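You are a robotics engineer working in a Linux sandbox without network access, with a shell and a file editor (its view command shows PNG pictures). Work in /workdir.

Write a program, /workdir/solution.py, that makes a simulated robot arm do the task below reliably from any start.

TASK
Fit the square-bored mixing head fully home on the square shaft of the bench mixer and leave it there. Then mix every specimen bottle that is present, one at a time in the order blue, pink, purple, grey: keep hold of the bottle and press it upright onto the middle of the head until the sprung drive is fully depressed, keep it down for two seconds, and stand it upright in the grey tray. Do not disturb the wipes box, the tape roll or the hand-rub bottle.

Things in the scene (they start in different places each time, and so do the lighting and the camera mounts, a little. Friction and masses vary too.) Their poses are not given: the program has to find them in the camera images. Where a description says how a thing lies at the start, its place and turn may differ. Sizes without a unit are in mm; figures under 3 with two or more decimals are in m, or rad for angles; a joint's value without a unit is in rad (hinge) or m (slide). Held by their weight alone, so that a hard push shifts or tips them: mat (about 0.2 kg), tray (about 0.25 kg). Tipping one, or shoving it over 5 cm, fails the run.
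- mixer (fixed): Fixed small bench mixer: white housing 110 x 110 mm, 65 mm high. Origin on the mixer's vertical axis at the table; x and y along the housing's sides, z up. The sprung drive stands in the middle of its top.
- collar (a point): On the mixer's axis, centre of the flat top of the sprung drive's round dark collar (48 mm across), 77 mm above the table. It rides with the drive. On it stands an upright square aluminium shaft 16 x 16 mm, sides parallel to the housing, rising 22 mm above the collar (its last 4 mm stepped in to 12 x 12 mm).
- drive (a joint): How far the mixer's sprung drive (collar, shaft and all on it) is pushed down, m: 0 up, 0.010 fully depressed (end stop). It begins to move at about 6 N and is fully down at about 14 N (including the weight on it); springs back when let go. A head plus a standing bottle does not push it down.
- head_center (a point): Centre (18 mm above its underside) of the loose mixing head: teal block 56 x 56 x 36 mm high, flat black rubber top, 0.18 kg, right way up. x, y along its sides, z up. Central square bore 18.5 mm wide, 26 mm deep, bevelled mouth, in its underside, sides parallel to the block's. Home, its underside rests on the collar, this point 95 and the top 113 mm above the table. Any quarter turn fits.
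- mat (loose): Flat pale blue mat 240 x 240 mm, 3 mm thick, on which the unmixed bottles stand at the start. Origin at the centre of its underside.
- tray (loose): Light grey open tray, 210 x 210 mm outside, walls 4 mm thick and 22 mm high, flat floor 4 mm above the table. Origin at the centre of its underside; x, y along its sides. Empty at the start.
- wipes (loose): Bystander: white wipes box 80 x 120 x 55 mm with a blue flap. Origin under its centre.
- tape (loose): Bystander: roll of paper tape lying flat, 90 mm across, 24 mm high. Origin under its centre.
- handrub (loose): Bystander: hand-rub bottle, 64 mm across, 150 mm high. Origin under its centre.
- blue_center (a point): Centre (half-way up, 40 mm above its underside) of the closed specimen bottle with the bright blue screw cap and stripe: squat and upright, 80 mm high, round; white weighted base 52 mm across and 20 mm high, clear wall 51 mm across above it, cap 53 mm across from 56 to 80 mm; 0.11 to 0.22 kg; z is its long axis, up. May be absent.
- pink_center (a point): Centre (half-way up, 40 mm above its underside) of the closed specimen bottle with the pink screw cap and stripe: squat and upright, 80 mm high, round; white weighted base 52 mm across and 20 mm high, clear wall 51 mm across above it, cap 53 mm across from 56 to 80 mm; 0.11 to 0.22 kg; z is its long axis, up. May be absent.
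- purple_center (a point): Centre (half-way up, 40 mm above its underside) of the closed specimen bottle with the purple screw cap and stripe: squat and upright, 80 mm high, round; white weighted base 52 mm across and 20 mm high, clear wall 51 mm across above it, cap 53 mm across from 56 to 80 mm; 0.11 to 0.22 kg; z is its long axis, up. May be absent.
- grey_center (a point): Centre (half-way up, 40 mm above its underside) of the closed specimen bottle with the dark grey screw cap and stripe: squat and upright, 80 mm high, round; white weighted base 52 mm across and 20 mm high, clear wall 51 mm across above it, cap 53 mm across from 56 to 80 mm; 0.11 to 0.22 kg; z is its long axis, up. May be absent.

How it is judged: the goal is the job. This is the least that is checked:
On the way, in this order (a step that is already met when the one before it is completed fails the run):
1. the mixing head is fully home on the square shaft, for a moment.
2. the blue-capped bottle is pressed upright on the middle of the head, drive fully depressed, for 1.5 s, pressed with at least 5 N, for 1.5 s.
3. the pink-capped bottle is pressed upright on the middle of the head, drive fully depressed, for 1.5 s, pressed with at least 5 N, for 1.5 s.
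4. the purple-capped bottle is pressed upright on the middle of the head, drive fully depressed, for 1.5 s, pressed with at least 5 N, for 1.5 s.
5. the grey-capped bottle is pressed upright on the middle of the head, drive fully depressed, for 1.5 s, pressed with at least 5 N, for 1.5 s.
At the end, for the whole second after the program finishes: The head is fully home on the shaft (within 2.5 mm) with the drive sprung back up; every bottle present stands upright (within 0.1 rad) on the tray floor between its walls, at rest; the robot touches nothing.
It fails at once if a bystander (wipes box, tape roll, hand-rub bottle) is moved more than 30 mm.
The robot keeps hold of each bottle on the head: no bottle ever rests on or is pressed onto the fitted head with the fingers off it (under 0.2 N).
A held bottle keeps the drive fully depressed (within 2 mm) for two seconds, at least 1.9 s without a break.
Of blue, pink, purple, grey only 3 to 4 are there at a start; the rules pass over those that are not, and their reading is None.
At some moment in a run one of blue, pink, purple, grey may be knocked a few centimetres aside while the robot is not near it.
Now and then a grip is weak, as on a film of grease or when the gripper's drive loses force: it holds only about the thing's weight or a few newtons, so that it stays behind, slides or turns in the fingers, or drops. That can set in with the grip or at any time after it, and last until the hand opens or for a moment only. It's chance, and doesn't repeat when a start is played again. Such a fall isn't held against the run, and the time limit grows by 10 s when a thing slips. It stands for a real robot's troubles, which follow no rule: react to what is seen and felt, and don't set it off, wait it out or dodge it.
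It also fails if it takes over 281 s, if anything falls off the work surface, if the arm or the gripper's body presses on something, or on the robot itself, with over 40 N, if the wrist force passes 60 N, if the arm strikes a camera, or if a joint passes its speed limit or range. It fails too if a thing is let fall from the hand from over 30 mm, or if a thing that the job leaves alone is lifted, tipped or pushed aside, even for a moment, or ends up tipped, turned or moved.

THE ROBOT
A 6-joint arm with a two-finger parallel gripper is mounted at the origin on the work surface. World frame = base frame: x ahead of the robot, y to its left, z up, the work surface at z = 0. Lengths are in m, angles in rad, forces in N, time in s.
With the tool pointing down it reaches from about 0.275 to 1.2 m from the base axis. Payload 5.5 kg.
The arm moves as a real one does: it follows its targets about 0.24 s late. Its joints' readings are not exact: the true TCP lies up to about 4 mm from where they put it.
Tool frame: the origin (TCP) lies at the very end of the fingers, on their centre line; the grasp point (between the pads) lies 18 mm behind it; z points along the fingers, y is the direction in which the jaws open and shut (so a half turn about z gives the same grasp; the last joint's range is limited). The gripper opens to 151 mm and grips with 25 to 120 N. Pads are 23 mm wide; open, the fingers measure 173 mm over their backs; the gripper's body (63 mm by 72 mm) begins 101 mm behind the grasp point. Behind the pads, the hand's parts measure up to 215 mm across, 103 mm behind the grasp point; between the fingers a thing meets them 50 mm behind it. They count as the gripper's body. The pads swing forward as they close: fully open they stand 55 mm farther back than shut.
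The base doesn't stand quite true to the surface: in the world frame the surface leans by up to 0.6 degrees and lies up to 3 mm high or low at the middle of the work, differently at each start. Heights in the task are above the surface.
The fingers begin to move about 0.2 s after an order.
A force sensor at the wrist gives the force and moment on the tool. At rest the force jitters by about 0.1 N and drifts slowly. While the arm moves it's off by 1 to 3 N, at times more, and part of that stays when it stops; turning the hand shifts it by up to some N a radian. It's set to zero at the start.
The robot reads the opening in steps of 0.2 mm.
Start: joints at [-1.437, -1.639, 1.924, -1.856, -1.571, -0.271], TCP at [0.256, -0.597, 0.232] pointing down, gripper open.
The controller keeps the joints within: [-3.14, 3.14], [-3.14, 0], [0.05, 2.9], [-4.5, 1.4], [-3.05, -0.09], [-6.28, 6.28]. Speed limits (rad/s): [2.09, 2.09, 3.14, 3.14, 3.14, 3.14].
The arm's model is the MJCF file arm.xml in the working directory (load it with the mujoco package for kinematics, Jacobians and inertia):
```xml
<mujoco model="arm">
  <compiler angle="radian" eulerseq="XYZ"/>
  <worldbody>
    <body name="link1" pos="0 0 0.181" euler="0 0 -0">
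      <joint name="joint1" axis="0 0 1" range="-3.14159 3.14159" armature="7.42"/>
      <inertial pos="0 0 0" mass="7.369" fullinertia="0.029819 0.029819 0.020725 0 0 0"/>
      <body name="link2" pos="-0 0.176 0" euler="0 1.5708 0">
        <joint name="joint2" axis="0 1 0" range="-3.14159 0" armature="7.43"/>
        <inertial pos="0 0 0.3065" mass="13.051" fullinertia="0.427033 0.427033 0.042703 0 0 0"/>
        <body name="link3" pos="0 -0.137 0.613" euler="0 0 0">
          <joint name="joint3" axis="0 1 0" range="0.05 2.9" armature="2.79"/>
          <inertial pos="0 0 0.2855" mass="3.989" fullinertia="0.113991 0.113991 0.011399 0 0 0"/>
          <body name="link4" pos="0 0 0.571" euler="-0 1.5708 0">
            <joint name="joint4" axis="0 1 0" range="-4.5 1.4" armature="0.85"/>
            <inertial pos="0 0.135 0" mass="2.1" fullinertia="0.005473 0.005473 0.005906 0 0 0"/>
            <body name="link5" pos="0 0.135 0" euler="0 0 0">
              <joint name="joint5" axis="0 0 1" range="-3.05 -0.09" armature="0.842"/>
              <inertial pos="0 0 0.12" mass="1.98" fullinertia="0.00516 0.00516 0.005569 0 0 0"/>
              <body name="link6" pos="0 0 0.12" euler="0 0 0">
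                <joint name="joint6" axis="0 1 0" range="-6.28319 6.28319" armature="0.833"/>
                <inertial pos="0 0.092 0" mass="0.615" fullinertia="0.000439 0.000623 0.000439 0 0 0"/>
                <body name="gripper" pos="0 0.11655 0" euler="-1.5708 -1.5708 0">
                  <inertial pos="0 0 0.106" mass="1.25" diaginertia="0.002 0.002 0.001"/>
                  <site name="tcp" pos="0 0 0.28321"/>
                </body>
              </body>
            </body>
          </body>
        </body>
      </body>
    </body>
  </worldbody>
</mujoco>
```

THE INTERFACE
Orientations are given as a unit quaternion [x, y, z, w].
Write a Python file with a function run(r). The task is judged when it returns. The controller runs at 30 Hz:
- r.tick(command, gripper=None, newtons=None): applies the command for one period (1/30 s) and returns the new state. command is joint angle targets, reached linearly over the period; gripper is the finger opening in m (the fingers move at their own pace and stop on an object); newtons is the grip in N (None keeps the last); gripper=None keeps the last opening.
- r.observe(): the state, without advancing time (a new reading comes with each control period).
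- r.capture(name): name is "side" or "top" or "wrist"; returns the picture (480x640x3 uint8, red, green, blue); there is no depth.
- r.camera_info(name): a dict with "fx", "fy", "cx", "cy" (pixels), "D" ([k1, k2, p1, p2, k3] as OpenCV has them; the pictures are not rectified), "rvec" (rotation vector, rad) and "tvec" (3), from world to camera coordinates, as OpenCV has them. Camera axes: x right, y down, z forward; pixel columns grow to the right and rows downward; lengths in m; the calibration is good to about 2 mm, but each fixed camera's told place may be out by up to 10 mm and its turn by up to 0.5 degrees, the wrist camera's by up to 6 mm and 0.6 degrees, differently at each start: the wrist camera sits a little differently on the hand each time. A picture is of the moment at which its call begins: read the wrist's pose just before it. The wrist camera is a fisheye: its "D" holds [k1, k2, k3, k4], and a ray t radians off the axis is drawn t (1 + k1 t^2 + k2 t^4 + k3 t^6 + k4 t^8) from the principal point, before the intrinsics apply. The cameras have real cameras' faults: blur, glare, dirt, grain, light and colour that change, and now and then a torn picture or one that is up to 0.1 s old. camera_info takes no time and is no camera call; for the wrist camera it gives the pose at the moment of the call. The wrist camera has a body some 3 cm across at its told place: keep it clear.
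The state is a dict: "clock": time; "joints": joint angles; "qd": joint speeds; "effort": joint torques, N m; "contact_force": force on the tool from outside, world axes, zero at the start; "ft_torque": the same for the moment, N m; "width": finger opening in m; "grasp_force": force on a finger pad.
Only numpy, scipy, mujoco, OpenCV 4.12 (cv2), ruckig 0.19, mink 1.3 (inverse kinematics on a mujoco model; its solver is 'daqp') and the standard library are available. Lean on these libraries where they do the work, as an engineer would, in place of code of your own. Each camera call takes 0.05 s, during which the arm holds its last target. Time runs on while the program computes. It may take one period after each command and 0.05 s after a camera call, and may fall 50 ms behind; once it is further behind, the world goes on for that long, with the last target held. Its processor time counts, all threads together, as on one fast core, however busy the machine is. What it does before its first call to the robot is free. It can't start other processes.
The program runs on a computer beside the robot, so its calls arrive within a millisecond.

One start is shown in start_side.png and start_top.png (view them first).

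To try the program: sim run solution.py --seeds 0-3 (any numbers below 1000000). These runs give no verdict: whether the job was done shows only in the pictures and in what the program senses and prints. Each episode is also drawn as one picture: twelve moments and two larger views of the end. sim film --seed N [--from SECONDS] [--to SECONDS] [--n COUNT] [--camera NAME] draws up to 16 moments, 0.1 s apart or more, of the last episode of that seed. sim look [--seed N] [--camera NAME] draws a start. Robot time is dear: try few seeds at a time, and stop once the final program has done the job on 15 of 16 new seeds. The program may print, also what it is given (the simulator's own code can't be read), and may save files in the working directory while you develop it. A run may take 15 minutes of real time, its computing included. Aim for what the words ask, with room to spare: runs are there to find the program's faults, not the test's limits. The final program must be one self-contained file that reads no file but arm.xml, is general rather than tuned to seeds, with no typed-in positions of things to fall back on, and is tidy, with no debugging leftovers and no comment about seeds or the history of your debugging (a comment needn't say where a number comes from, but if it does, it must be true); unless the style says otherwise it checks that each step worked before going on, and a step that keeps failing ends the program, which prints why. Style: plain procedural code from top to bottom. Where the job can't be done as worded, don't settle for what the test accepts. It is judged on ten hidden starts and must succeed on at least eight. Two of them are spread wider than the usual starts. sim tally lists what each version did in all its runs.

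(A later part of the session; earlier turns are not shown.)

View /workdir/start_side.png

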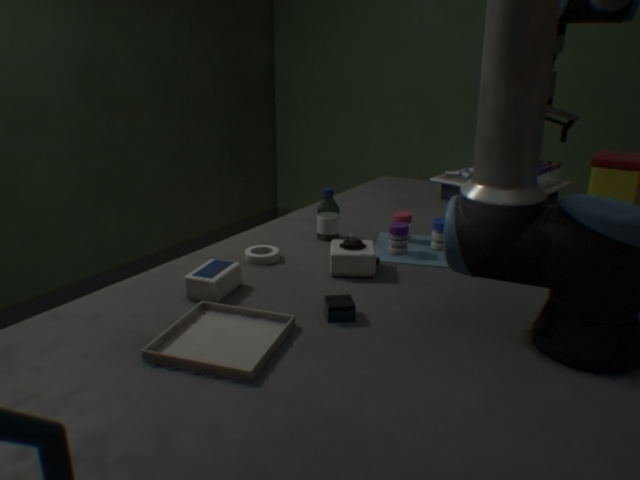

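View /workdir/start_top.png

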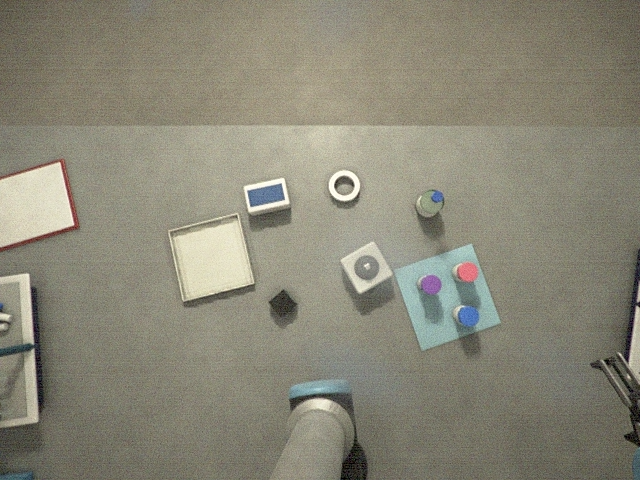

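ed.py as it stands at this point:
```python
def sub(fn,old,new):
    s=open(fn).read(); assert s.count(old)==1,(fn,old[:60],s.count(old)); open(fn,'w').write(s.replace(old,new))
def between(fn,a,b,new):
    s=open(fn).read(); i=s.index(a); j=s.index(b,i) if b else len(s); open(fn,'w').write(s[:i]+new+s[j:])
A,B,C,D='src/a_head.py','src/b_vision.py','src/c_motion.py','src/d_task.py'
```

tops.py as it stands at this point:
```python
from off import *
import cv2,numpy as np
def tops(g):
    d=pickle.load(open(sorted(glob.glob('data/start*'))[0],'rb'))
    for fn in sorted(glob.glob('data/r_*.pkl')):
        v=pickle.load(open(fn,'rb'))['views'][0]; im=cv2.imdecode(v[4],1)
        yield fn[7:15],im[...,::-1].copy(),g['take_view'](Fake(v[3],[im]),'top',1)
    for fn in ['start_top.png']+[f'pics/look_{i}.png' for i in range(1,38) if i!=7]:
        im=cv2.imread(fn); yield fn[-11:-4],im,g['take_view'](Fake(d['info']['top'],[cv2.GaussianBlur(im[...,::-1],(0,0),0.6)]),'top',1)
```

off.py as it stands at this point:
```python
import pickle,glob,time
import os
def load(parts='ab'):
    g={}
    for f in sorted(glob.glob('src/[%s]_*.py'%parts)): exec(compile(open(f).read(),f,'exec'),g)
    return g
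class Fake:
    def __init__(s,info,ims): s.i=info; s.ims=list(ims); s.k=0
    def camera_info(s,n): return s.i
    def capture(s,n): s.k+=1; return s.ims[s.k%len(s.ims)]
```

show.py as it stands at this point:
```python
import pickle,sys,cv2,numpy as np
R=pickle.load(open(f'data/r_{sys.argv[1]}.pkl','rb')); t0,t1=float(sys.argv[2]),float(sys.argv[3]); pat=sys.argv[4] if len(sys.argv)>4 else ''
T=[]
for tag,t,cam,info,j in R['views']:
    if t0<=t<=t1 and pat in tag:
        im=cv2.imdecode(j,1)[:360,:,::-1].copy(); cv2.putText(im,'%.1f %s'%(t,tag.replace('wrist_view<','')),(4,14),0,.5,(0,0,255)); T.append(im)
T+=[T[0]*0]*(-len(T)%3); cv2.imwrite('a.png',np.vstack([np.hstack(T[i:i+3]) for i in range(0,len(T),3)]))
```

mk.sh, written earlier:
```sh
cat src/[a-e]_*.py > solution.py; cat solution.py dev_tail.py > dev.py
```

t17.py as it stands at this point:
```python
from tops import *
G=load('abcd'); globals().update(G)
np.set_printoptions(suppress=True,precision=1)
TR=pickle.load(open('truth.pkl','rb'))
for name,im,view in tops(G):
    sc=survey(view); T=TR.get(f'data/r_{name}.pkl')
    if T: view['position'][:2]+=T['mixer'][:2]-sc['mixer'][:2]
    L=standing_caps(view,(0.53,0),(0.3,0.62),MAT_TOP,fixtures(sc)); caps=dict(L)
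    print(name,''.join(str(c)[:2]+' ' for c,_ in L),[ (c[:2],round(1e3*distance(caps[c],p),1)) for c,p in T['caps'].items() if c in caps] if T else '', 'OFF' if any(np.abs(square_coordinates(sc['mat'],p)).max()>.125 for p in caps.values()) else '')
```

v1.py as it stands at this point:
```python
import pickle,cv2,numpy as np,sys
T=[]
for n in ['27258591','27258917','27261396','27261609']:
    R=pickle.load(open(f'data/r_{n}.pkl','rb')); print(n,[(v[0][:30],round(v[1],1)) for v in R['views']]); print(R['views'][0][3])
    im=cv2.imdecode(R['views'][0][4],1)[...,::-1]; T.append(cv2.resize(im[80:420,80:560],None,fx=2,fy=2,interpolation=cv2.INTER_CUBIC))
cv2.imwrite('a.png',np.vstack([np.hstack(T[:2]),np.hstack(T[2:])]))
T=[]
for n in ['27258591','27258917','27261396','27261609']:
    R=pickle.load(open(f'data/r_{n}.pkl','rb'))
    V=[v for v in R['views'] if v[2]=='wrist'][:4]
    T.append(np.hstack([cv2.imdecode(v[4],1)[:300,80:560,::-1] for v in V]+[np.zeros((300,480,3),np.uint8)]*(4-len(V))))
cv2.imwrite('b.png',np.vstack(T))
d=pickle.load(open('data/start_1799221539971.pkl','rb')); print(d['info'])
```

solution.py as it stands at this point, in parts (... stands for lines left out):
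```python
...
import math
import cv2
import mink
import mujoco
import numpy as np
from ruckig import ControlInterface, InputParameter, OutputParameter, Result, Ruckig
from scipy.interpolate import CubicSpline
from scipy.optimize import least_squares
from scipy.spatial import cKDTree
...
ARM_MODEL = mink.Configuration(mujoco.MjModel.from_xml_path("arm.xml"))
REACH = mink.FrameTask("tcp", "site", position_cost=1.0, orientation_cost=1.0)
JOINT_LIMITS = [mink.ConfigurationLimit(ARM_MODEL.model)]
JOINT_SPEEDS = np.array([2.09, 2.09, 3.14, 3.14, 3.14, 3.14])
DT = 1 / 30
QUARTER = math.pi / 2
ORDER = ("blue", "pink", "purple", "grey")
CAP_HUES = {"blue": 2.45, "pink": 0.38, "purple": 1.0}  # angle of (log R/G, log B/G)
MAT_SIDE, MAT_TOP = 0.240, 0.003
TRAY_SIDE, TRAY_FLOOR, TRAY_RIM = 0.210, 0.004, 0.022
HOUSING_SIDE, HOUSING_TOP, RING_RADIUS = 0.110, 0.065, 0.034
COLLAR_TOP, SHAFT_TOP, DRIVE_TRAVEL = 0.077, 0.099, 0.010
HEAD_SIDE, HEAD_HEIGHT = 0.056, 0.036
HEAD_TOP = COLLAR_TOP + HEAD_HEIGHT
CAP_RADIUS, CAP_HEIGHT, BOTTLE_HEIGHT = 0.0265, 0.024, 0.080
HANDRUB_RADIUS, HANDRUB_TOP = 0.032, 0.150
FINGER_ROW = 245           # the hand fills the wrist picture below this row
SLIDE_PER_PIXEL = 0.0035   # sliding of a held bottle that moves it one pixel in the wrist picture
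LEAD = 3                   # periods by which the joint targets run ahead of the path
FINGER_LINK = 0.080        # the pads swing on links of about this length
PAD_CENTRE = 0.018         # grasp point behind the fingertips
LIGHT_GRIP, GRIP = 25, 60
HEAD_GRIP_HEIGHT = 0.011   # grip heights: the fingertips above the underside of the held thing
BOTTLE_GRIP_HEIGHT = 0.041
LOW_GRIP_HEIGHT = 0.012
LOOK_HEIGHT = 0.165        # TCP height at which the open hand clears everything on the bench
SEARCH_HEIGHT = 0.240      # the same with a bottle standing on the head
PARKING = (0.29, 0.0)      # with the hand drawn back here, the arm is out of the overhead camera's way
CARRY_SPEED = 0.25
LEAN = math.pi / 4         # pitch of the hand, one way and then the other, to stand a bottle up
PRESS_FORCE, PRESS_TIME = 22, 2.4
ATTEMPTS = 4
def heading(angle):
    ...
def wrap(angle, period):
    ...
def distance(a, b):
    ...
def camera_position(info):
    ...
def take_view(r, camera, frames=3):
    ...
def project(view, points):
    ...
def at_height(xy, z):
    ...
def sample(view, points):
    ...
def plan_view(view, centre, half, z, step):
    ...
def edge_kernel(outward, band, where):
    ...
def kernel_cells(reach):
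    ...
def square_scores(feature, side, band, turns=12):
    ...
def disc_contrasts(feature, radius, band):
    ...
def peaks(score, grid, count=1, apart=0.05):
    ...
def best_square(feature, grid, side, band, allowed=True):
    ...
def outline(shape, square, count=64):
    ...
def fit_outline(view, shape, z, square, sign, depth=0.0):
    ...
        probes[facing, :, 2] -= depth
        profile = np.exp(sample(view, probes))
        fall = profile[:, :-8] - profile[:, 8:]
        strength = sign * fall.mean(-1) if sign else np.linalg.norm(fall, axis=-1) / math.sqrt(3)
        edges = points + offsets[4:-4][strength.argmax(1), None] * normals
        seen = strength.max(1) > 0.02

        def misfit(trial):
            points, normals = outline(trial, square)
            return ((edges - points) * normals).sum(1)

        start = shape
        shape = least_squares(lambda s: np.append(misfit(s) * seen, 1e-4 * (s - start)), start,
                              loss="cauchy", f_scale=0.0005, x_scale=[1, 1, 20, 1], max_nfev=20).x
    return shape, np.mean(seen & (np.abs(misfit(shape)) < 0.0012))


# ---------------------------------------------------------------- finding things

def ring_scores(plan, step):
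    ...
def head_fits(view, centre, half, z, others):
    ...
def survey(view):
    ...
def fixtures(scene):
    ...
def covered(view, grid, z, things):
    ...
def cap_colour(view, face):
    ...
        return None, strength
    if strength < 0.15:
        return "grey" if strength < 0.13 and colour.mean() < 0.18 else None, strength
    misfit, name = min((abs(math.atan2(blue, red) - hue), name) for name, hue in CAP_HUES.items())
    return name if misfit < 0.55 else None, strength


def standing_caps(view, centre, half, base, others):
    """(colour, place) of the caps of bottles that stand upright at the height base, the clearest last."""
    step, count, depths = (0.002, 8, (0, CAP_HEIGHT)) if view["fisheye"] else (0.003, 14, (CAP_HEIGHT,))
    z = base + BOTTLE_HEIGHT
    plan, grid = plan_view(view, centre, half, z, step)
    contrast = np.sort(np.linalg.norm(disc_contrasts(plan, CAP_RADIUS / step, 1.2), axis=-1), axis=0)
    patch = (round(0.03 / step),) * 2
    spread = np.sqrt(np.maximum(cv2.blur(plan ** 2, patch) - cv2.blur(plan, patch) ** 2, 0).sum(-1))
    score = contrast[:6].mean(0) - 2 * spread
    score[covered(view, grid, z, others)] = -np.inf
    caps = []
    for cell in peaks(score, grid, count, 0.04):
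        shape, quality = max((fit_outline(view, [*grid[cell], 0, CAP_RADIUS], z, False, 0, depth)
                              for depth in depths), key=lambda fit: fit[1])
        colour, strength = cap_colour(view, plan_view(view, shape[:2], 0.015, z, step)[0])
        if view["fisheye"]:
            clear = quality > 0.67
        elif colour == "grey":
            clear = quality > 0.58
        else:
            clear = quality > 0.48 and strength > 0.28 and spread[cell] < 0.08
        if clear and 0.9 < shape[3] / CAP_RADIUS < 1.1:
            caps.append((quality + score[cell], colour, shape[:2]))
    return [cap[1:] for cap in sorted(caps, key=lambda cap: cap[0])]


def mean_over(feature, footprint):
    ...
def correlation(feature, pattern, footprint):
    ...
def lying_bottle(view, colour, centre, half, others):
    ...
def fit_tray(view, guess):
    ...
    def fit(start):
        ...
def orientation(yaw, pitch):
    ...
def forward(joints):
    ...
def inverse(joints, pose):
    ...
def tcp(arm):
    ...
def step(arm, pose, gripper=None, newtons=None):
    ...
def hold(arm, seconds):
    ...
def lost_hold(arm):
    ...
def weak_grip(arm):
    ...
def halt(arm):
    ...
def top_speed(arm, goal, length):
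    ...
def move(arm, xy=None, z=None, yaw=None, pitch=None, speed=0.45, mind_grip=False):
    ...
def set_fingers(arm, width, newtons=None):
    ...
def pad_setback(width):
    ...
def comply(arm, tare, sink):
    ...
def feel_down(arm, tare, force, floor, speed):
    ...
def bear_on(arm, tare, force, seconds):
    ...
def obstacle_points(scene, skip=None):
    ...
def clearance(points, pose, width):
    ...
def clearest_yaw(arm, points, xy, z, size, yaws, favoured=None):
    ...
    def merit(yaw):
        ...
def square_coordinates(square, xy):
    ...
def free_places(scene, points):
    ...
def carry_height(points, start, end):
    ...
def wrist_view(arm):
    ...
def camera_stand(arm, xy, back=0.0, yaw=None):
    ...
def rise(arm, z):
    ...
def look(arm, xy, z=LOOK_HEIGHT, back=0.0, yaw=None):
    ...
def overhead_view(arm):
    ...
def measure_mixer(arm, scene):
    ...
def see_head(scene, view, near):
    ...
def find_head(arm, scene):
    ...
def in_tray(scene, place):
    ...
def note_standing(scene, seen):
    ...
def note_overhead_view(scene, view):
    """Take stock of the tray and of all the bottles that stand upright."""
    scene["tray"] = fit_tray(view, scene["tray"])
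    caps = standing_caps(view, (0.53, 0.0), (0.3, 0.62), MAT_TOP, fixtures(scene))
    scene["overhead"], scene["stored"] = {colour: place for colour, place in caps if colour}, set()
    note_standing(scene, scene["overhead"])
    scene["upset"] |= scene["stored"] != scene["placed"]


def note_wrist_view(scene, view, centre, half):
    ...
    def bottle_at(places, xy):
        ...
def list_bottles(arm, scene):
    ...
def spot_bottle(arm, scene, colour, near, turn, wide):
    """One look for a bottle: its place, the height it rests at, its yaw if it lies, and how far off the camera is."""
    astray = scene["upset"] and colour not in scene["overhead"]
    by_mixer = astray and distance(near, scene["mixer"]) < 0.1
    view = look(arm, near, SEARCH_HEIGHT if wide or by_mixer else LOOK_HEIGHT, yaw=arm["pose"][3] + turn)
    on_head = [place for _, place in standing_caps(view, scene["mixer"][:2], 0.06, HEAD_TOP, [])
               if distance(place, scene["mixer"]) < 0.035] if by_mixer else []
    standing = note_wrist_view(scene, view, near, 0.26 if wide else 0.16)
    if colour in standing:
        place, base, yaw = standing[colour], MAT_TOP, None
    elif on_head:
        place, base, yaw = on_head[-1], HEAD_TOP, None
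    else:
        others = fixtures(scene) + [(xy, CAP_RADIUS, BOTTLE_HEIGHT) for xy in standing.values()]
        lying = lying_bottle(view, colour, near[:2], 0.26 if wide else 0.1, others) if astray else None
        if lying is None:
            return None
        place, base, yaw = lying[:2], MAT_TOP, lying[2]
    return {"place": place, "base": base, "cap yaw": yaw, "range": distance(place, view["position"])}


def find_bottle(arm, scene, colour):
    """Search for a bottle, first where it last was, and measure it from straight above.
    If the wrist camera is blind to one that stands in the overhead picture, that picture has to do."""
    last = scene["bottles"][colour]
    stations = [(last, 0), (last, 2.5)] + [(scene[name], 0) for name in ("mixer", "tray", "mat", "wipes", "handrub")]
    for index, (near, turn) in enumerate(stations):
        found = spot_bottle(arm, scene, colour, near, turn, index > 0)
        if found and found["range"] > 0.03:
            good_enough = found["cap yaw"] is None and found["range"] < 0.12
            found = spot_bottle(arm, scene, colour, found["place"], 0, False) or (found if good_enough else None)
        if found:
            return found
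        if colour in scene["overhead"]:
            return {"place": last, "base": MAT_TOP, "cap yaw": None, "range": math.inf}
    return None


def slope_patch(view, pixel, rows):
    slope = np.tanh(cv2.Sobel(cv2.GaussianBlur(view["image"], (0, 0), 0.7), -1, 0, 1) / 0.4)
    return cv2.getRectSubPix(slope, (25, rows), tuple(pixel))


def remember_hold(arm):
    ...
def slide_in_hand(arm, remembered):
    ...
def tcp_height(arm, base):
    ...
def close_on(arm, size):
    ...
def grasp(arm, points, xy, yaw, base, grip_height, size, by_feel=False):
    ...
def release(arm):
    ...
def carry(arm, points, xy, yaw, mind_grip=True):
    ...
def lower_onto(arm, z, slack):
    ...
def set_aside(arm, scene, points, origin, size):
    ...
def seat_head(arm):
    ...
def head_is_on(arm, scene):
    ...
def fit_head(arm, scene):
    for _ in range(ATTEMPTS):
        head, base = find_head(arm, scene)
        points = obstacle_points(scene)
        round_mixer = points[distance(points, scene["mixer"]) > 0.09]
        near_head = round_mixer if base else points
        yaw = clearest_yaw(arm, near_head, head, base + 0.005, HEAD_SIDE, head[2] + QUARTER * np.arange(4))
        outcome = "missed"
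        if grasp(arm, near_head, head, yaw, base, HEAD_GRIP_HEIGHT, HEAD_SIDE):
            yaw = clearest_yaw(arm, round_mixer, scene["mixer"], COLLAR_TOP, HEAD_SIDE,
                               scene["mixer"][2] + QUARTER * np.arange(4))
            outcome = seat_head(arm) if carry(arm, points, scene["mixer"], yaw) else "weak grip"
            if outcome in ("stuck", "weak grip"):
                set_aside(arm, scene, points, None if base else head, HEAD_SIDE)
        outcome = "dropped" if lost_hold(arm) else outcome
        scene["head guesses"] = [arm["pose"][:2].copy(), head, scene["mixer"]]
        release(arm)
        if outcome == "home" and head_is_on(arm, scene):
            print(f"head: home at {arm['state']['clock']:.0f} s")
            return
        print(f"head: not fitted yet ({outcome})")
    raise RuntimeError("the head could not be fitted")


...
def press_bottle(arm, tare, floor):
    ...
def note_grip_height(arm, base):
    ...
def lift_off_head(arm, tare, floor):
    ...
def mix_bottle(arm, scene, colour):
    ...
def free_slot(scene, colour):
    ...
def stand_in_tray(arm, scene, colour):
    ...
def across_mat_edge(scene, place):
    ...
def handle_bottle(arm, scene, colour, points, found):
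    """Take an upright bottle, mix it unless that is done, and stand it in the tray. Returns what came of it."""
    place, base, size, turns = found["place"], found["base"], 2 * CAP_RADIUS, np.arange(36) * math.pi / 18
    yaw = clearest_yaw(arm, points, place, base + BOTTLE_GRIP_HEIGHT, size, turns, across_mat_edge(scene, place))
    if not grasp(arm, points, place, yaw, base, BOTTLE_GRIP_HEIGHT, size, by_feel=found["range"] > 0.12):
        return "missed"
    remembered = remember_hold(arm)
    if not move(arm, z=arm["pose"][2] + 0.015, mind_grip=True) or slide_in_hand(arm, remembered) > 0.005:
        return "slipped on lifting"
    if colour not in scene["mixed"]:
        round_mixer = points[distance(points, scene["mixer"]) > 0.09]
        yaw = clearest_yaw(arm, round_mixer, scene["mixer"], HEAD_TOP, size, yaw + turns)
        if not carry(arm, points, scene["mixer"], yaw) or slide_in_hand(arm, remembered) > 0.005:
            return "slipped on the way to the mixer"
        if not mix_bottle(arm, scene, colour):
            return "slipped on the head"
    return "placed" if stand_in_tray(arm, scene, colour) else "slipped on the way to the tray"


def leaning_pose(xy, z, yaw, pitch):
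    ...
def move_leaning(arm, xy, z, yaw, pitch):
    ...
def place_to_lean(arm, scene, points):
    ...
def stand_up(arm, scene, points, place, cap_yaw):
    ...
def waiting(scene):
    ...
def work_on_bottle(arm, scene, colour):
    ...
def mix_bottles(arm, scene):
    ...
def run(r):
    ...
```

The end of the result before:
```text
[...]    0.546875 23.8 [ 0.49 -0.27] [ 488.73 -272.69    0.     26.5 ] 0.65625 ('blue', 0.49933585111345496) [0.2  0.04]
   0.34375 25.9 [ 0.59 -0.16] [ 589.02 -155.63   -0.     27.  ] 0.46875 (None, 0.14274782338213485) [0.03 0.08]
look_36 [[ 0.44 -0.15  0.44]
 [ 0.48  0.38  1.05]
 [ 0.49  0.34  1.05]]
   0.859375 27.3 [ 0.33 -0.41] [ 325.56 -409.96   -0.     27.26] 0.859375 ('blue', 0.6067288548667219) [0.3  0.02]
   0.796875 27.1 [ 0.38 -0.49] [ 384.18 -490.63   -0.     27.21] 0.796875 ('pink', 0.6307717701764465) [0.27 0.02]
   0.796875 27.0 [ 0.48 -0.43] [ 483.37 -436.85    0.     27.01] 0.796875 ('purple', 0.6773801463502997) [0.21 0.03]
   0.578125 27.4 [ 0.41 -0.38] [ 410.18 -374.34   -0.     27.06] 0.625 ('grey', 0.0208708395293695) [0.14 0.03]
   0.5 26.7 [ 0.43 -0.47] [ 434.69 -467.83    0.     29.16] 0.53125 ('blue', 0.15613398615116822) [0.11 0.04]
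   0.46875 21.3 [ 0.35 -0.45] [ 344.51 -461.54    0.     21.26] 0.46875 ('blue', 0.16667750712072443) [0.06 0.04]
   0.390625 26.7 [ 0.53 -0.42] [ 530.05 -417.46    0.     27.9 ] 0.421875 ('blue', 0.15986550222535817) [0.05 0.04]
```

```bash
cd /workdir && python - <<'E'
from ed import *
sub(B,'''        def misfit(trial):
            points, normals = outline(trial, square)
            return ((edges - points) * normals).sum(1)

        start = shape
        shape = least_squares(lambda s: np.append(misfit(s) * seen, 1e-4 * (s - start)), start,
                              loss="cauchy", f_scale=0.0005, x_scale=[1, 1, 20, 1], max_nfev=20).x
    return shape, np.mean(seen & (np.abs(misfit(shape)) < 0.0012))
''','''        def misfit(trial):
            points, normals = outline(trial, square)
            return ((edges - points) * normals).sum(1)

        shape += least_squares(lambda change: np.append(misfit(shape + change) * seen, 1e-4 * change), np.zeros(4),
                               loss="cauchy", f_scale=0.0005, x_scale=[0.001, 0.001, 0.02, 0.001], max_nfev=20).x
    return shape, np.mean(seen & (np.abs(misfit(shape)) < 0.0012))
''')
sub(B,'''    step, count, depths = (0.002, 8, (0, CAP_HEIGHT)) if view["fisheye"] else (0.003, 14, (CAP_HEIGHT,))
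''','''    step, count = (0.002, 8) if view["fisheye"] else (0.003, 11)
''')
sub(B,'''        shape, quality = max((fit_outline(view, [*grid[cell], 0, CAP_RADIUS], z, False, 0, depth)
                              for depth in depths), key=lambda fit: fit[1])
''','''        fits = [fit_outline(view, [*grid[cell], 0, CAP_RADIUS], z, False, 0, depth) for depth in (0, CAP_HEIGHT)]
        quality, shape = max(((quality * (0.89 < shape[3] / CAP_RADIUS < 1.08), shape) for shape, quality in fits),
                             key=lambda fit: fit[0])
''')
sub(B,"if clear and 0.9 < shape[3] / CAP_RADIUS < 1.1:","if clear:")
E
cat > t17.py <<'E'
from tops import *
G=load('abcd'); globals().update(G)
np.set_printoptions(suppress=True,precision=1)
TR=pickle.load(open('truth.pkl','rb')); rng=np.random.default_rng(0); import collections; E=[];t0=0
for name,im,view in tops(G):
    sc=survey(view); T=TR.get(f'data/r_{name}.pkl'); cnt=collections.Counter(); pos=collections.defaultdict(list)
    if T: view['position'][:2]+=T['mixer'][:2]-sc['mixer'][:2]
    for k in range(4):
        t=time.time(); caps=dict(standing_caps(view,(0.53,0)+rng.uniform(-.002,.002,2),(0.3,0.62),MAT_TOP,fixtures(sc))); t0=time.time()-t
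        cnt.update(caps.keys())
        for c,p in caps.items(): pos[c].append(p)
        if T: E+=[distance(caps[c],p) for c,p in T['caps'].items() if c in caps and distance(caps[c],p)<.02]
    sp=max(np.ptp(p,axis=0).max() for p in pos.values())
    if set(cnt.values())!={4} or len(cnt)<3 or sp>.0015 or any(np.abs(square_coordinates(sc['mat'],p)).max()>.125 for p in caps.values()): print(name,dict(cnt),round(sp*1e3,1))
print(np.percentile(E,[50,90,100])*1e3,t0)
E
python t17.py
```

```text
22932597 {'pink': 4, 'blue': 4, 'grey': 4, 'purple': 4} 2.7
23008879 {'pink': 4, 'purple': 4, 'blue': 4, 'grey': 3} 0.4
24625763 {'blue': 4, 'pink': 4, 'purple': 4, 'grey': 3} 3.2
25600240 {'purple': 4, 'blue': 4, 'pink': 4, 'grey': 4} 4.4
25708297 {'pink': 4, 'purple': 4, 'blue': 4, 'grey': 4} 2.9
26471936 {'grey': 4, 'blue': 4, 'purple': 4} 2.0
27359338 {'blue': 4, 'pink': 4, 'purple': 4} 3.5
/look_2 {'purple': 4, 'grey': 4, 'blue': 4} 1.7
/look_5 {'purple': 4, 'pink': 4, 'blue': 4} 2.9
/look_8 {'grey': 4, 'pink': 4, 'blue': 4} 2.0
look_13 {'grey': 4, 'pink': 4, 'blue': 4, 'purple': 4} 3.6
look_14 {'blue': 4, 'pink': 4, 'purple': 4} 2.3
look_17 {'blue': 4, 'purple': 4, 'pink': 4, 'grey': 4} 1.9
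look_19 {'pink': 4, 'blue': 4, 'grey': 4, 'purple': 4} 1.7
look_21 {'pink': 4, 'blue': 4, 'grey': 4, 'purple': 4} 1.6
look_23 {'grey': 1, 'pink': 4, 'blue': 4, 'purple': 4} 0.9
look_26 {'purple': 4, 'pink': 4, 'blue': 4} 3.2
look_32 {'pink': 4, 'blue': 4, 'grey': 3, 'purple': 4} 1.8
look_34 {'purple': 4, 'pink': 4, 'blue': 4, 'grey': 4} 4.2
look_37 {'purple': 4, 'pink': 4, 'blue': 4, 'grey': 4} 2.0
[2.3 3.9 7. ] 0.7707769870758057
```

```bash
cd /workdir && python - <<'E'
from ed import *
sub(B,'''        fits = [fit_outline(view, [*grid[cell], 0, CAP_RADIUS], z, False, 0, depth) for depth in (0, CAP_HEIGHT)]
        quality, shape = max(((quality * (0.89 < shape[3] / CAP_RADIUS < 1.08), shape) for shape, quality in fits),
                             key=lambda fit: fit[0])
''','''        shape, quality = fit_cap(view, grid[cell], z)
''')
sub(B,'''def standing_caps(''','''def fit_cap(view, xy, z):
    """A cap's outline and its quality: with the cap's side, unless the top alone fits clearly better."""
    fits = [fit_outline(view, [*xy, 0, CAP_RADIUS], z, False, 0, depth) for depth in (CAP_HEIGHT, 0)]
    whole, top = [(shape, quality * (0.89 < shape[3] / CAP_RADIUS < 1.08)) for shape, quality in fits]
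    return top if top[1] > whole[1] + 0.15 else (whole[0], max(whole[1], top[1]))


def washed_out(view, xy, z):
    return np.median(plan_view(view, xy, 0.015, z, 0.003)[0] - view["white"]) > -0.25


def standing_caps(''')
sub(D,'''    elif on_head:
        place, base, yaw = on_head[-1], HEAD_TOP, None
''','''    elif on_head:
        place, base, yaw = on_head[-1], HEAD_TOP, None
    elif colour in scene["overhead"] and (colour != "grey" or washed_out(view, near[:2], BOTTLE_HEIGHT)):
        return {"place": scene["overhead"][colour], "base": MAT_TOP, "cap yaw": None, "range": None}
''')
sub(D,'''    """One look for a bottle: its place, the height it rests at, its yaw if it lies, and how far off the camera is."""
''','''    """One look for a bottle: its place, the height it rests at, its yaw if it lies, and how far off the camera is.

    If the wrist camera is blind to it, the overhead picture has to do; but there a shadow can pass for a grey cap.
    """
''')
between(D,'def find_bottle','def slope_patch','''def find_bottle(arm, scene, colour):
    """Search for a bottle, first where it last was, and measure it from straight above."""
    last = scene["bottles"][colour]
    stations = [(last, 0), (last, 2.5)] + [(scene[name], 0) for name in ("mixer", "tray", "mat", "wipes", "handrub")]
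    for index, (near, turn) in enumerate(stations):
        found = spot_bottle(arm, scene, colour, near, turn, index > 0)
        if found and found["range"] is not None and found["range"] > 0.03:
            scene["overhead"].pop(colour, None)
            good_enough = found["cap yaw"] is None and found["range"] < 0.12
            found = spot_bottle(arm, scene, colour, found["place"], 0, False) or (found if good_enough else None)
        if found:
            return found
    return None


''')
sub(D,'by_feel=found["range"] > 0.12','by_feel=found["range"] is None')
E
python t17.py; sh mk.sh;  awk 'length>120{print FILENAME":"FNR}' src/*.py
```

```text
23008879 {'pink': 4, 'purple': 4, 'blue': 4, 'grey': 3} 0.3
24625763 {'blue': 4, 'pink': 4, 'purple': 4, 'grey': 3} 0.4
25647037 {'blue': 4, 'pink': 4, 'grey': 4} 2.1
25652356 {'pink': 4, 'purple': 4, 'grey': 4, 'blue': 4} 3.5
25708297 {'pink': 4, 'purple': 4, 'blue': 4, 'grey': 4} 2.9
25839001 {'blue': 4, 'pink': 4, 'purple': 4} 1.5
/look_8 {'grey': 4, 'pink': 4, 'blue': 4} 2.0
look_17 {'blue': 4, 'purple': 4, 'pink': 4, 'grey': 4} 3.1
look_19 {'pink': 4, 'blue': 4, 'grey': 4, 'purple': 4} 2.9
look_21 {'pink': 4, 'blue': 4, 'grey': 4, 'purple': 4} 1.6
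look_22 {'blue': 4, 'purple': 4, 'grey': 4, 'pink': 4} 3.5
look_23 {'grey': 1, 'pink': 4, 'blue': 4, 'purple': 4} 0.6
look_32 {'pink': 4, 'blue': 4, 'grey': 3, 'purple': 4} 0.5
look_37 {'purple': 4, 'pink': 4, 'blue': 4, 'grey': 4} 1.7
[2.2 3.7 4.9] 0.8348746299743652
```

```bash
cd /workdir && sim run dev.py --seeds 5004,5007 2>&1 | tail -50
```

```text
seed 5004: ran (143.47 s, 7.0 s of it while the program computed)
  peaks (forces smoothed over 0.04 s; joint_speed as a share of its limit): {'wrist_N': 21.94, 'joint_speed': 0.59}
  printed:
    head: home at 29 s
    pink: mixed, stands in the tray at 68 s
    purple: mixed, stands in the tray at 105 s
    grey: mixed, stands in the tray at 140 s
    done: pink, purple, grey
    data/r_29384523.pkl
    L L L L H0.8 L L L s0.0 s0.0 P6.7 s0.0 s0.0 L s0.0 s0.0 P7.7 s0.0 s0.0 L s0.0 s0.0 P7.3 s0.0 s0.0
seed 5007: ran (166.76 s, 10.47 s of it while the program computed)
  peaks (forces smoothed over 0.04 s; joint_speed as a share of its limit): {'wrist_N': 22.15, 'joint_speed': 0.58}
  printed:
    head: home at 28 s
    blue: mixed, stands in the tray at 65 s
    pink: mixed, stands in the tray at 104 s
    purple: mixed, stands in the tray at 144 s
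    grey: not there on a close look at 164 s
    done: blue, pink, purple
    data/r_29468930.pkl
    L L L L H2.6 L L L s0.0 s0.0 P12.8 s0.0 s0.0 L s0.0 s0.0 P10.7 s0.0 s0.0 L s0.0 s0.0 P11.2 s0.0 s0.0 L L L L L L L
seed 5004 drawn, picture: /workdir/pics/film_40_5004.png
seed 5007 drawn, picture: /workdir/pics/film_40_5007.png
2 run
```

```bash
cd /workdir && cat > tv.py <<'E'
from off import *
import sys
G=load('abcd'); globals().update(G)
def mk(v): return take_view(Fake(v[3],[cv2.imdecode(v[4],1)]),v[2],1)
T=[]
for n in sys.argv[1:]:
    V=pickle.load(open(f'data/r_{n}.pkl','rb'))['views']; sc=survey(mk(V[0]))
    for v in V:
        if v[2]!='top': continue
        w=mk(v); im=cv2.resize(cv2.imdecode(v[4],1)[...,::-1],None,fx=2,fy=2); sc['tray']=tr=fit_tray(w,sc['tray'])
        for c,p in standing_caps(w,(0.53,0),(0.3,0.62),MAT_TOP,fixtures(sc)):
            cv2.putText(im,str(c)[:2],tuple((2*project(w,np.append(p,.083))+(-12,6)).astype(int).tolist()),0,.7,(0,255,255),2)
        Q=at_height(tr[:2]+.21/2**.5*heading(tr[2]+np.pi/4+np.arange(4)*np.pi/2),.022)
        cv2.polylines(im,[(2*project(w,Q)+.5).round().astype(np.int32)],True,(0,0,255),1)
        im=cv2.resize(im[280:800,200:1100],None,fx=.7,fy=.7,interpolation=cv2.INTER_AREA); cv2.putText(im,'%s %.1f'%(n,v[1]),(4,16),0,.6,(0,255,255)); T.append(im)
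T+=[T[0]*0]*(-len(T)%3); cv2.imwrite('a.png',np.vstack([np.hstack(T[i:i+3]) for i in range(0,len(T),3)]))
E
python show.py 29468930 0 110 wrist_view; cp a.png b.png; python tv.py 29384523 29468930
```

View /workdir/a.png

View /workdir/b.png

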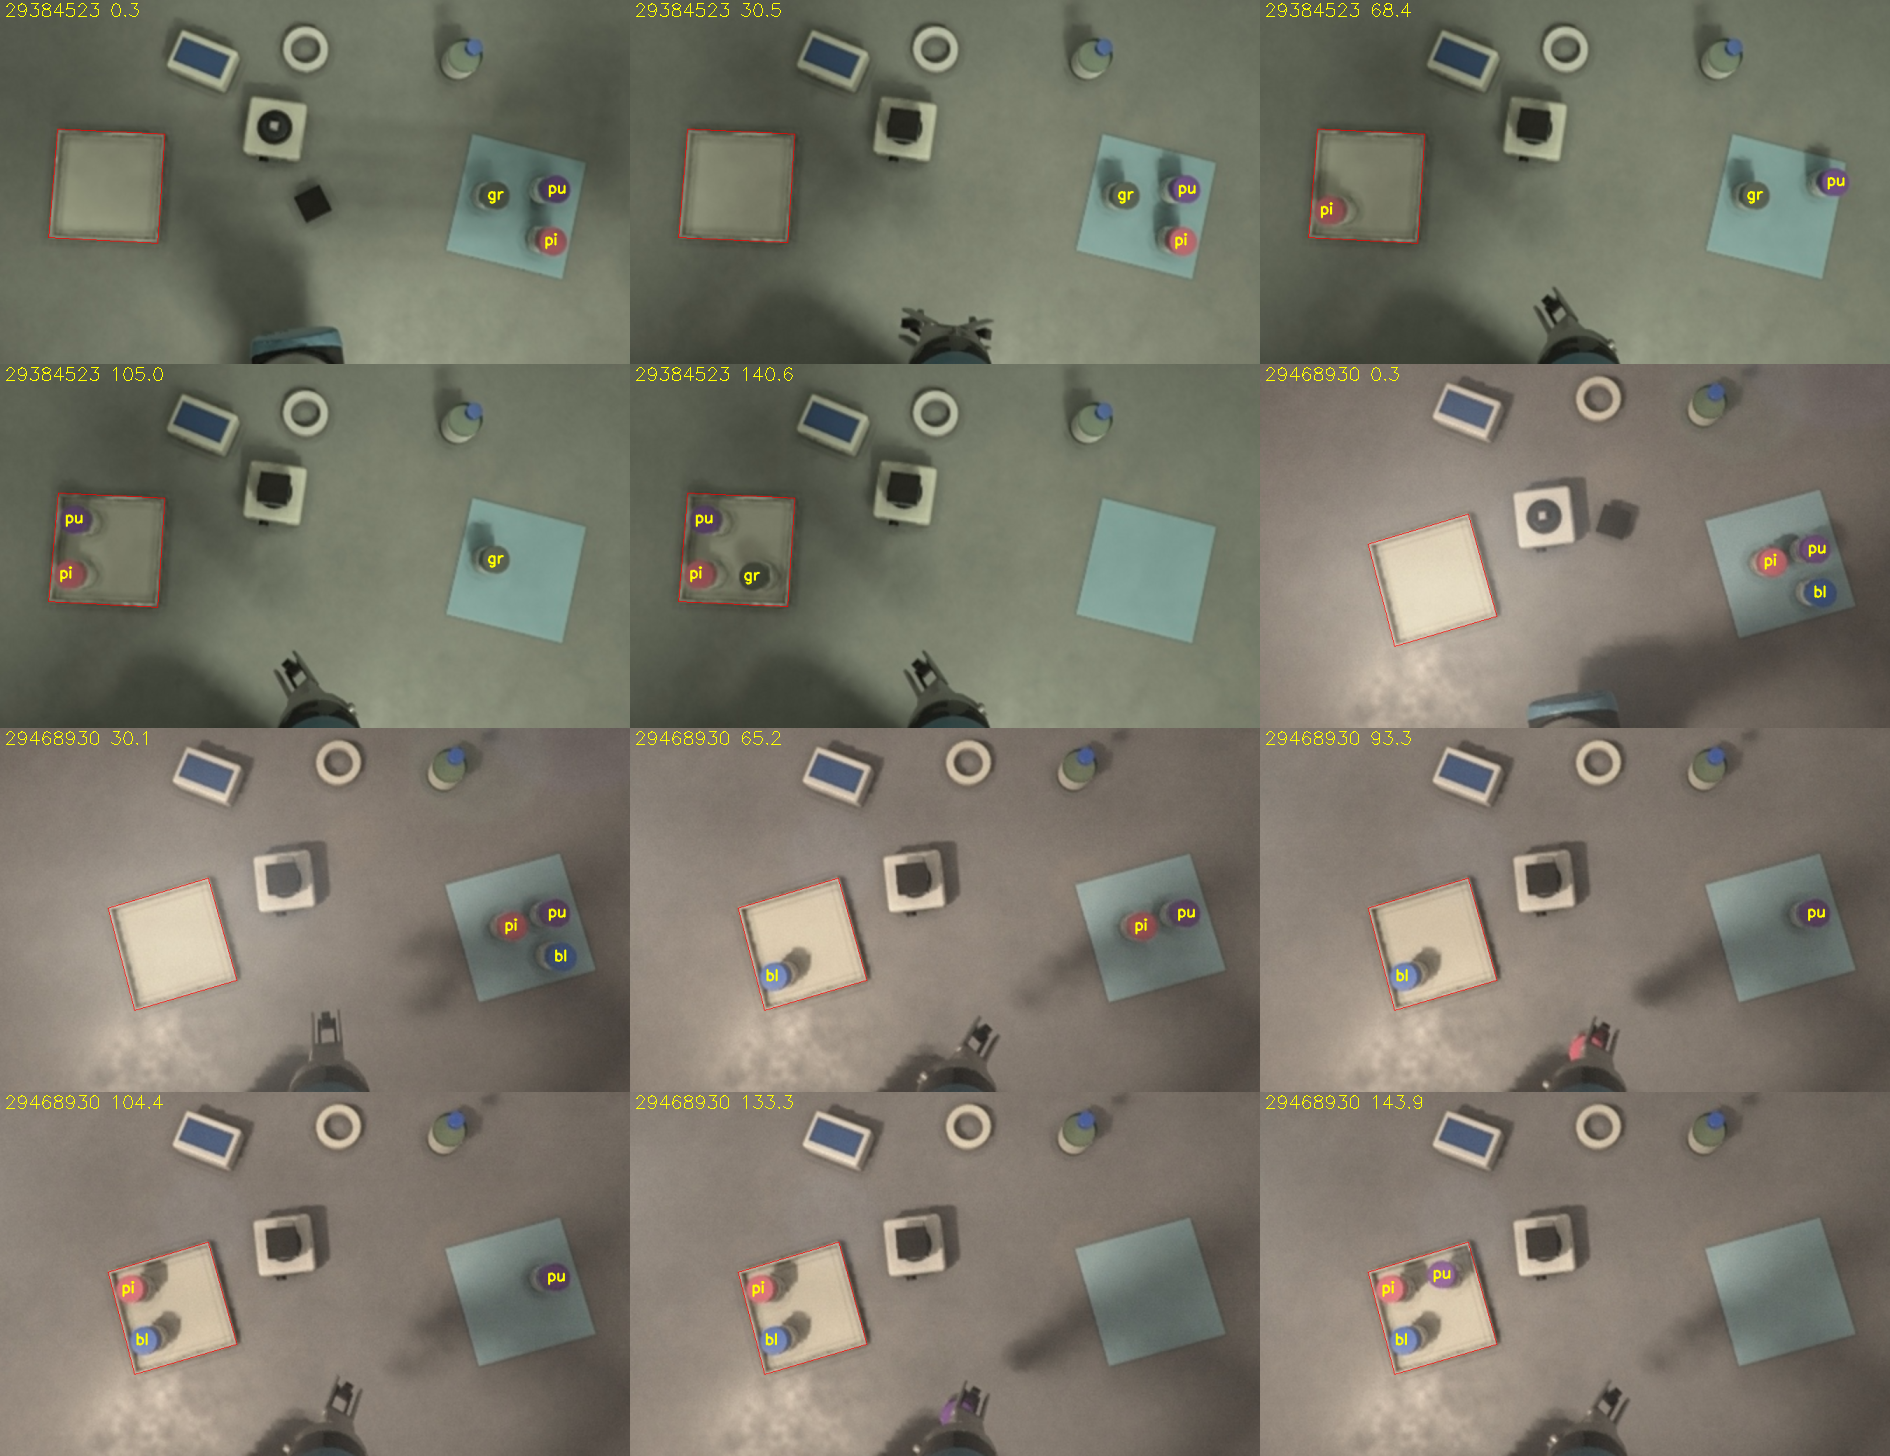

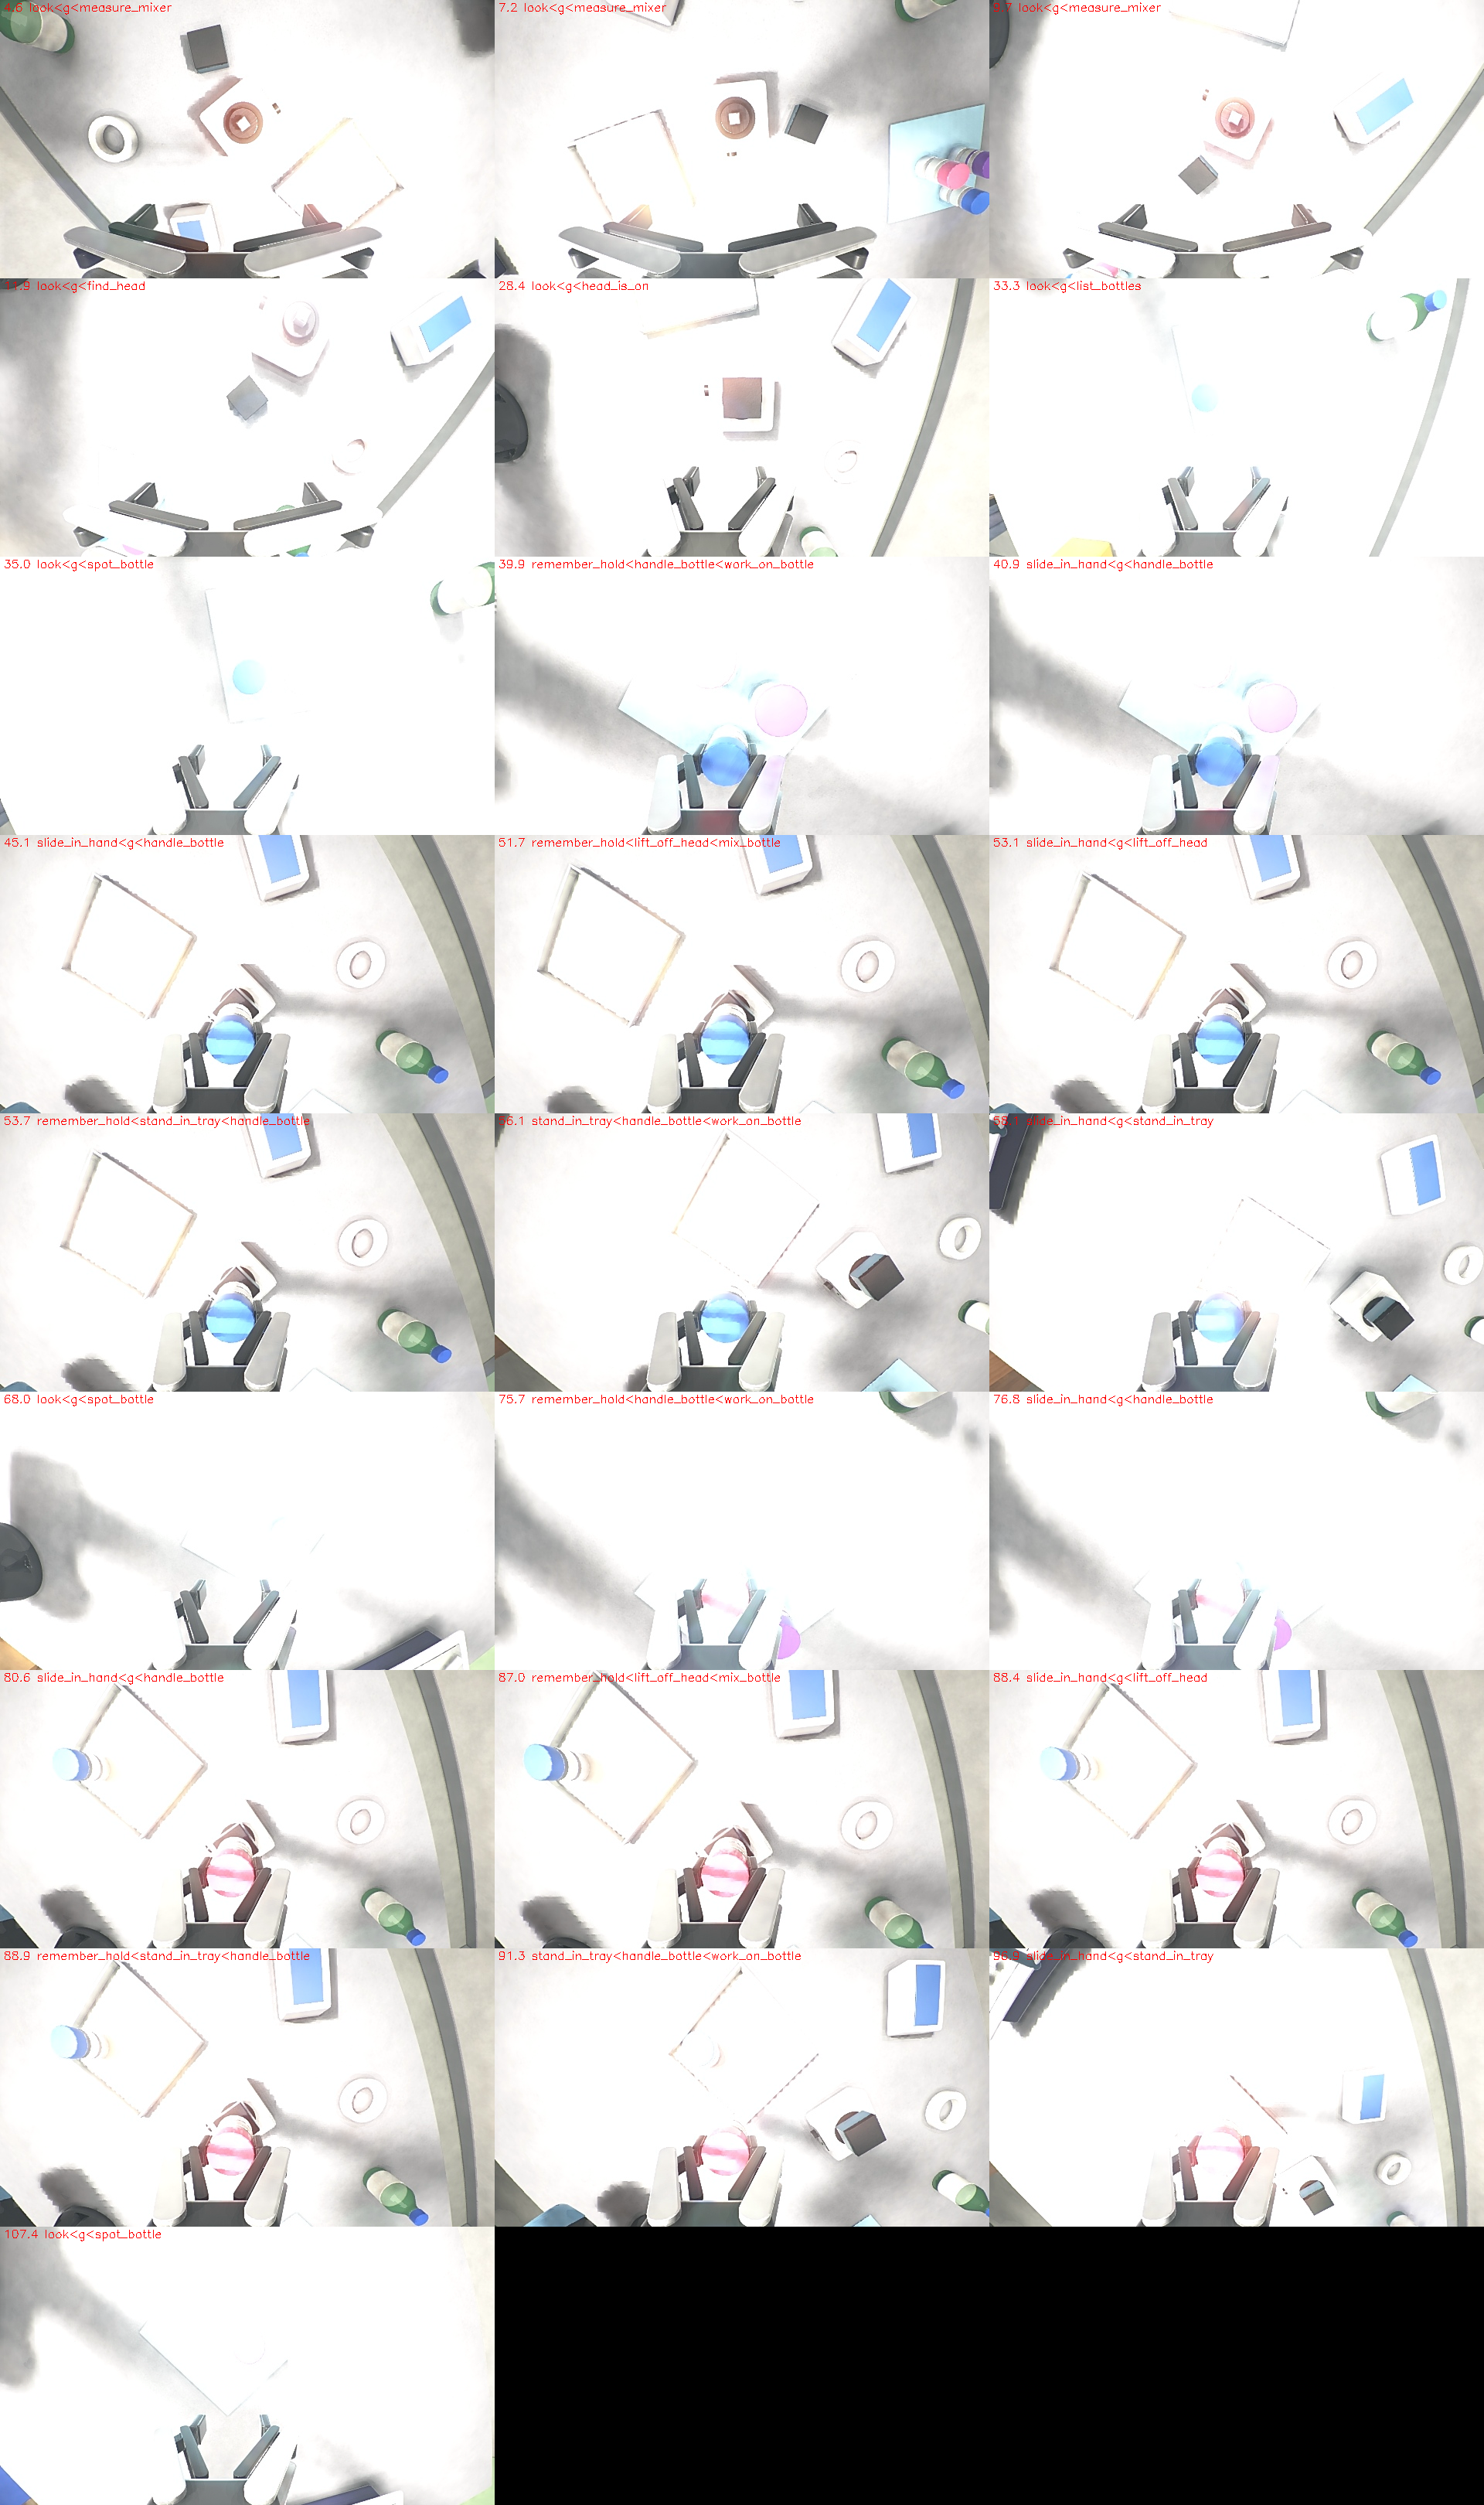

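```bash
cd /workdir && python - <<'E'
from ed import *
sub(D,'''        head, base = find_head(arm, scene)
''','''        head, base = find_head(arm, scene)
        if distance(scene["bottles"].get("grey", PARKING), head) < 0.04:
            del scene["bottles"]["grey"]  # the dark head itself was taken for a grey cap
''')
sub(D,'''    scene["overhead"], scene["stored"] = {colour: place for colour, place in caps if colour}, set()
''','''    scene["overhead"] = {colour: place for colour, place in caps
                         if colour in scene["handled"] or (colour and not in_tray(scene, place))}
    scene["stored"] = set()
''')
sub(D,'''        if distance(scene["bottles"].get("grey", PARKING), head) < 0.04:''','''        if "grey" in scene["bottles"] and distance(scene["bottles"]["grey"], head) < 0.04:''')
E
sh mk.sh; cat inj1.py; (cat dev.py inj1.py; echo "PLAN={2:.35}") > devi.py; sim run dev.py --seeds 5001,5006 2>&1 | tail -40;  sim run devi.py --seeds 13 2>&1 | tail -30
```

```text

# fault injection for testing recovery: let go of bottles in mid-carry
_carry = carry; CNT=[0]
def carry(arm, points, xy, yaw, mind_grip=True):
    CNT[0]+=1
    if CNT[0] in PLAN:
        p0=arm['pose'][:2].copy(); frac=PLAN[CNT[0]]; t=[0]
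        def hook(a,g,f):
            if t[0]==0 and distance(a['pose'],p0)>frac*distance(xy,p0): t[0]=1; print('INJECT drop',a['state']['clock'],a['pose']); return .06,f
            if t[0]: t[0]+=1
            if t[0]==8: return 0,f
            return g,f
        HOOK[0]=hook
    ok=_carry(arm,points,xy,yaw,mind_grip)
    if HOOK[0]: hold(arm,.6); ok=ok and not lost_hold(arm)
    HOOK[0]=None; return ok
seed 5001: ran (138.7 s, 7.13 s of it while the program computed)
  peaks (forces smoothed over 0.04 s; joint_speed as a share of its limit): {'wrist_N': 21.32, 'joint_speed': 0.6}
  printed:
    head: home at 28 s
    pink: mixed, stands in the tray at 67 s
    purple: mixed, stands in the tray at 102 s
    grey: mixed, stands in the tray at 136 s
    done: pink, purple, grey
    data/r_29808307.pkl
    L L L L H3.3 L L L s0.0 s0.0 P5.9 s0.0 s0.0 L s0.0 s0.0 P6.0 s0.0 s0.0 L s0.0 s0.0 P6.7 s0.0 s0.0
seed 5006: ran (175.39 s, 10.29 s of it while the program computed)
  peaks (forces smoothed over 0.04 s; joint_speed as a share of its limit): {'wrist_N': 22.6, 'joint_speed': 0.58}
  printed:
    head: home at 29 s
    blue: mixed, stands in the tray at 62 s
    pink: mixed, stands in the tray at 94 s
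    purple: mixed, stands in the tray at 131 s
    grey: placed at 169 s
    grey: stands in the tray at 172 s
    done: blue, pink, purple, grey
    data/r_29880812.pkl
    L L L L H-0.8 L L s0.0 s0.0 P9.7 s0.0 s0.0 L s0.0 s0.0 P8.2 s0.0 s0.0 L s0.0 s0.0 P8.9 s0.0 s0.0 L s0.0 s0.0 P10.2 s0.0 s0.0 L
seed 5001 drawn, picture: /workdir/pics/film_42_5001.png
seed 5006 drawn, picture: /workdir/pics/film_42_5006.png
2 run
seed 13: ran (58.17 s, 4.53 s of it while the program computed)
  peaks (forces smoothed over 0.04 s; joint_speed as a share of its limit): {'wrist_N': 24.38, 'joint_speed': 0.64}
  printed:
    head: not fitted yet (dropped)
    INJECT drop 26.65 [0.5498 0.0329 0.1493 2.6792 0.    ]
    head: not fitted yet (dropped)
    stopped: the head is not to be seen the right way up
    data/r_30031450.pkl
    L L L L L L L L L L L L L L
    weak 16.4-17.3 force 5.2
seed 13 drawn, picture: /workdir/pics/film_43_13.png
1 run
```

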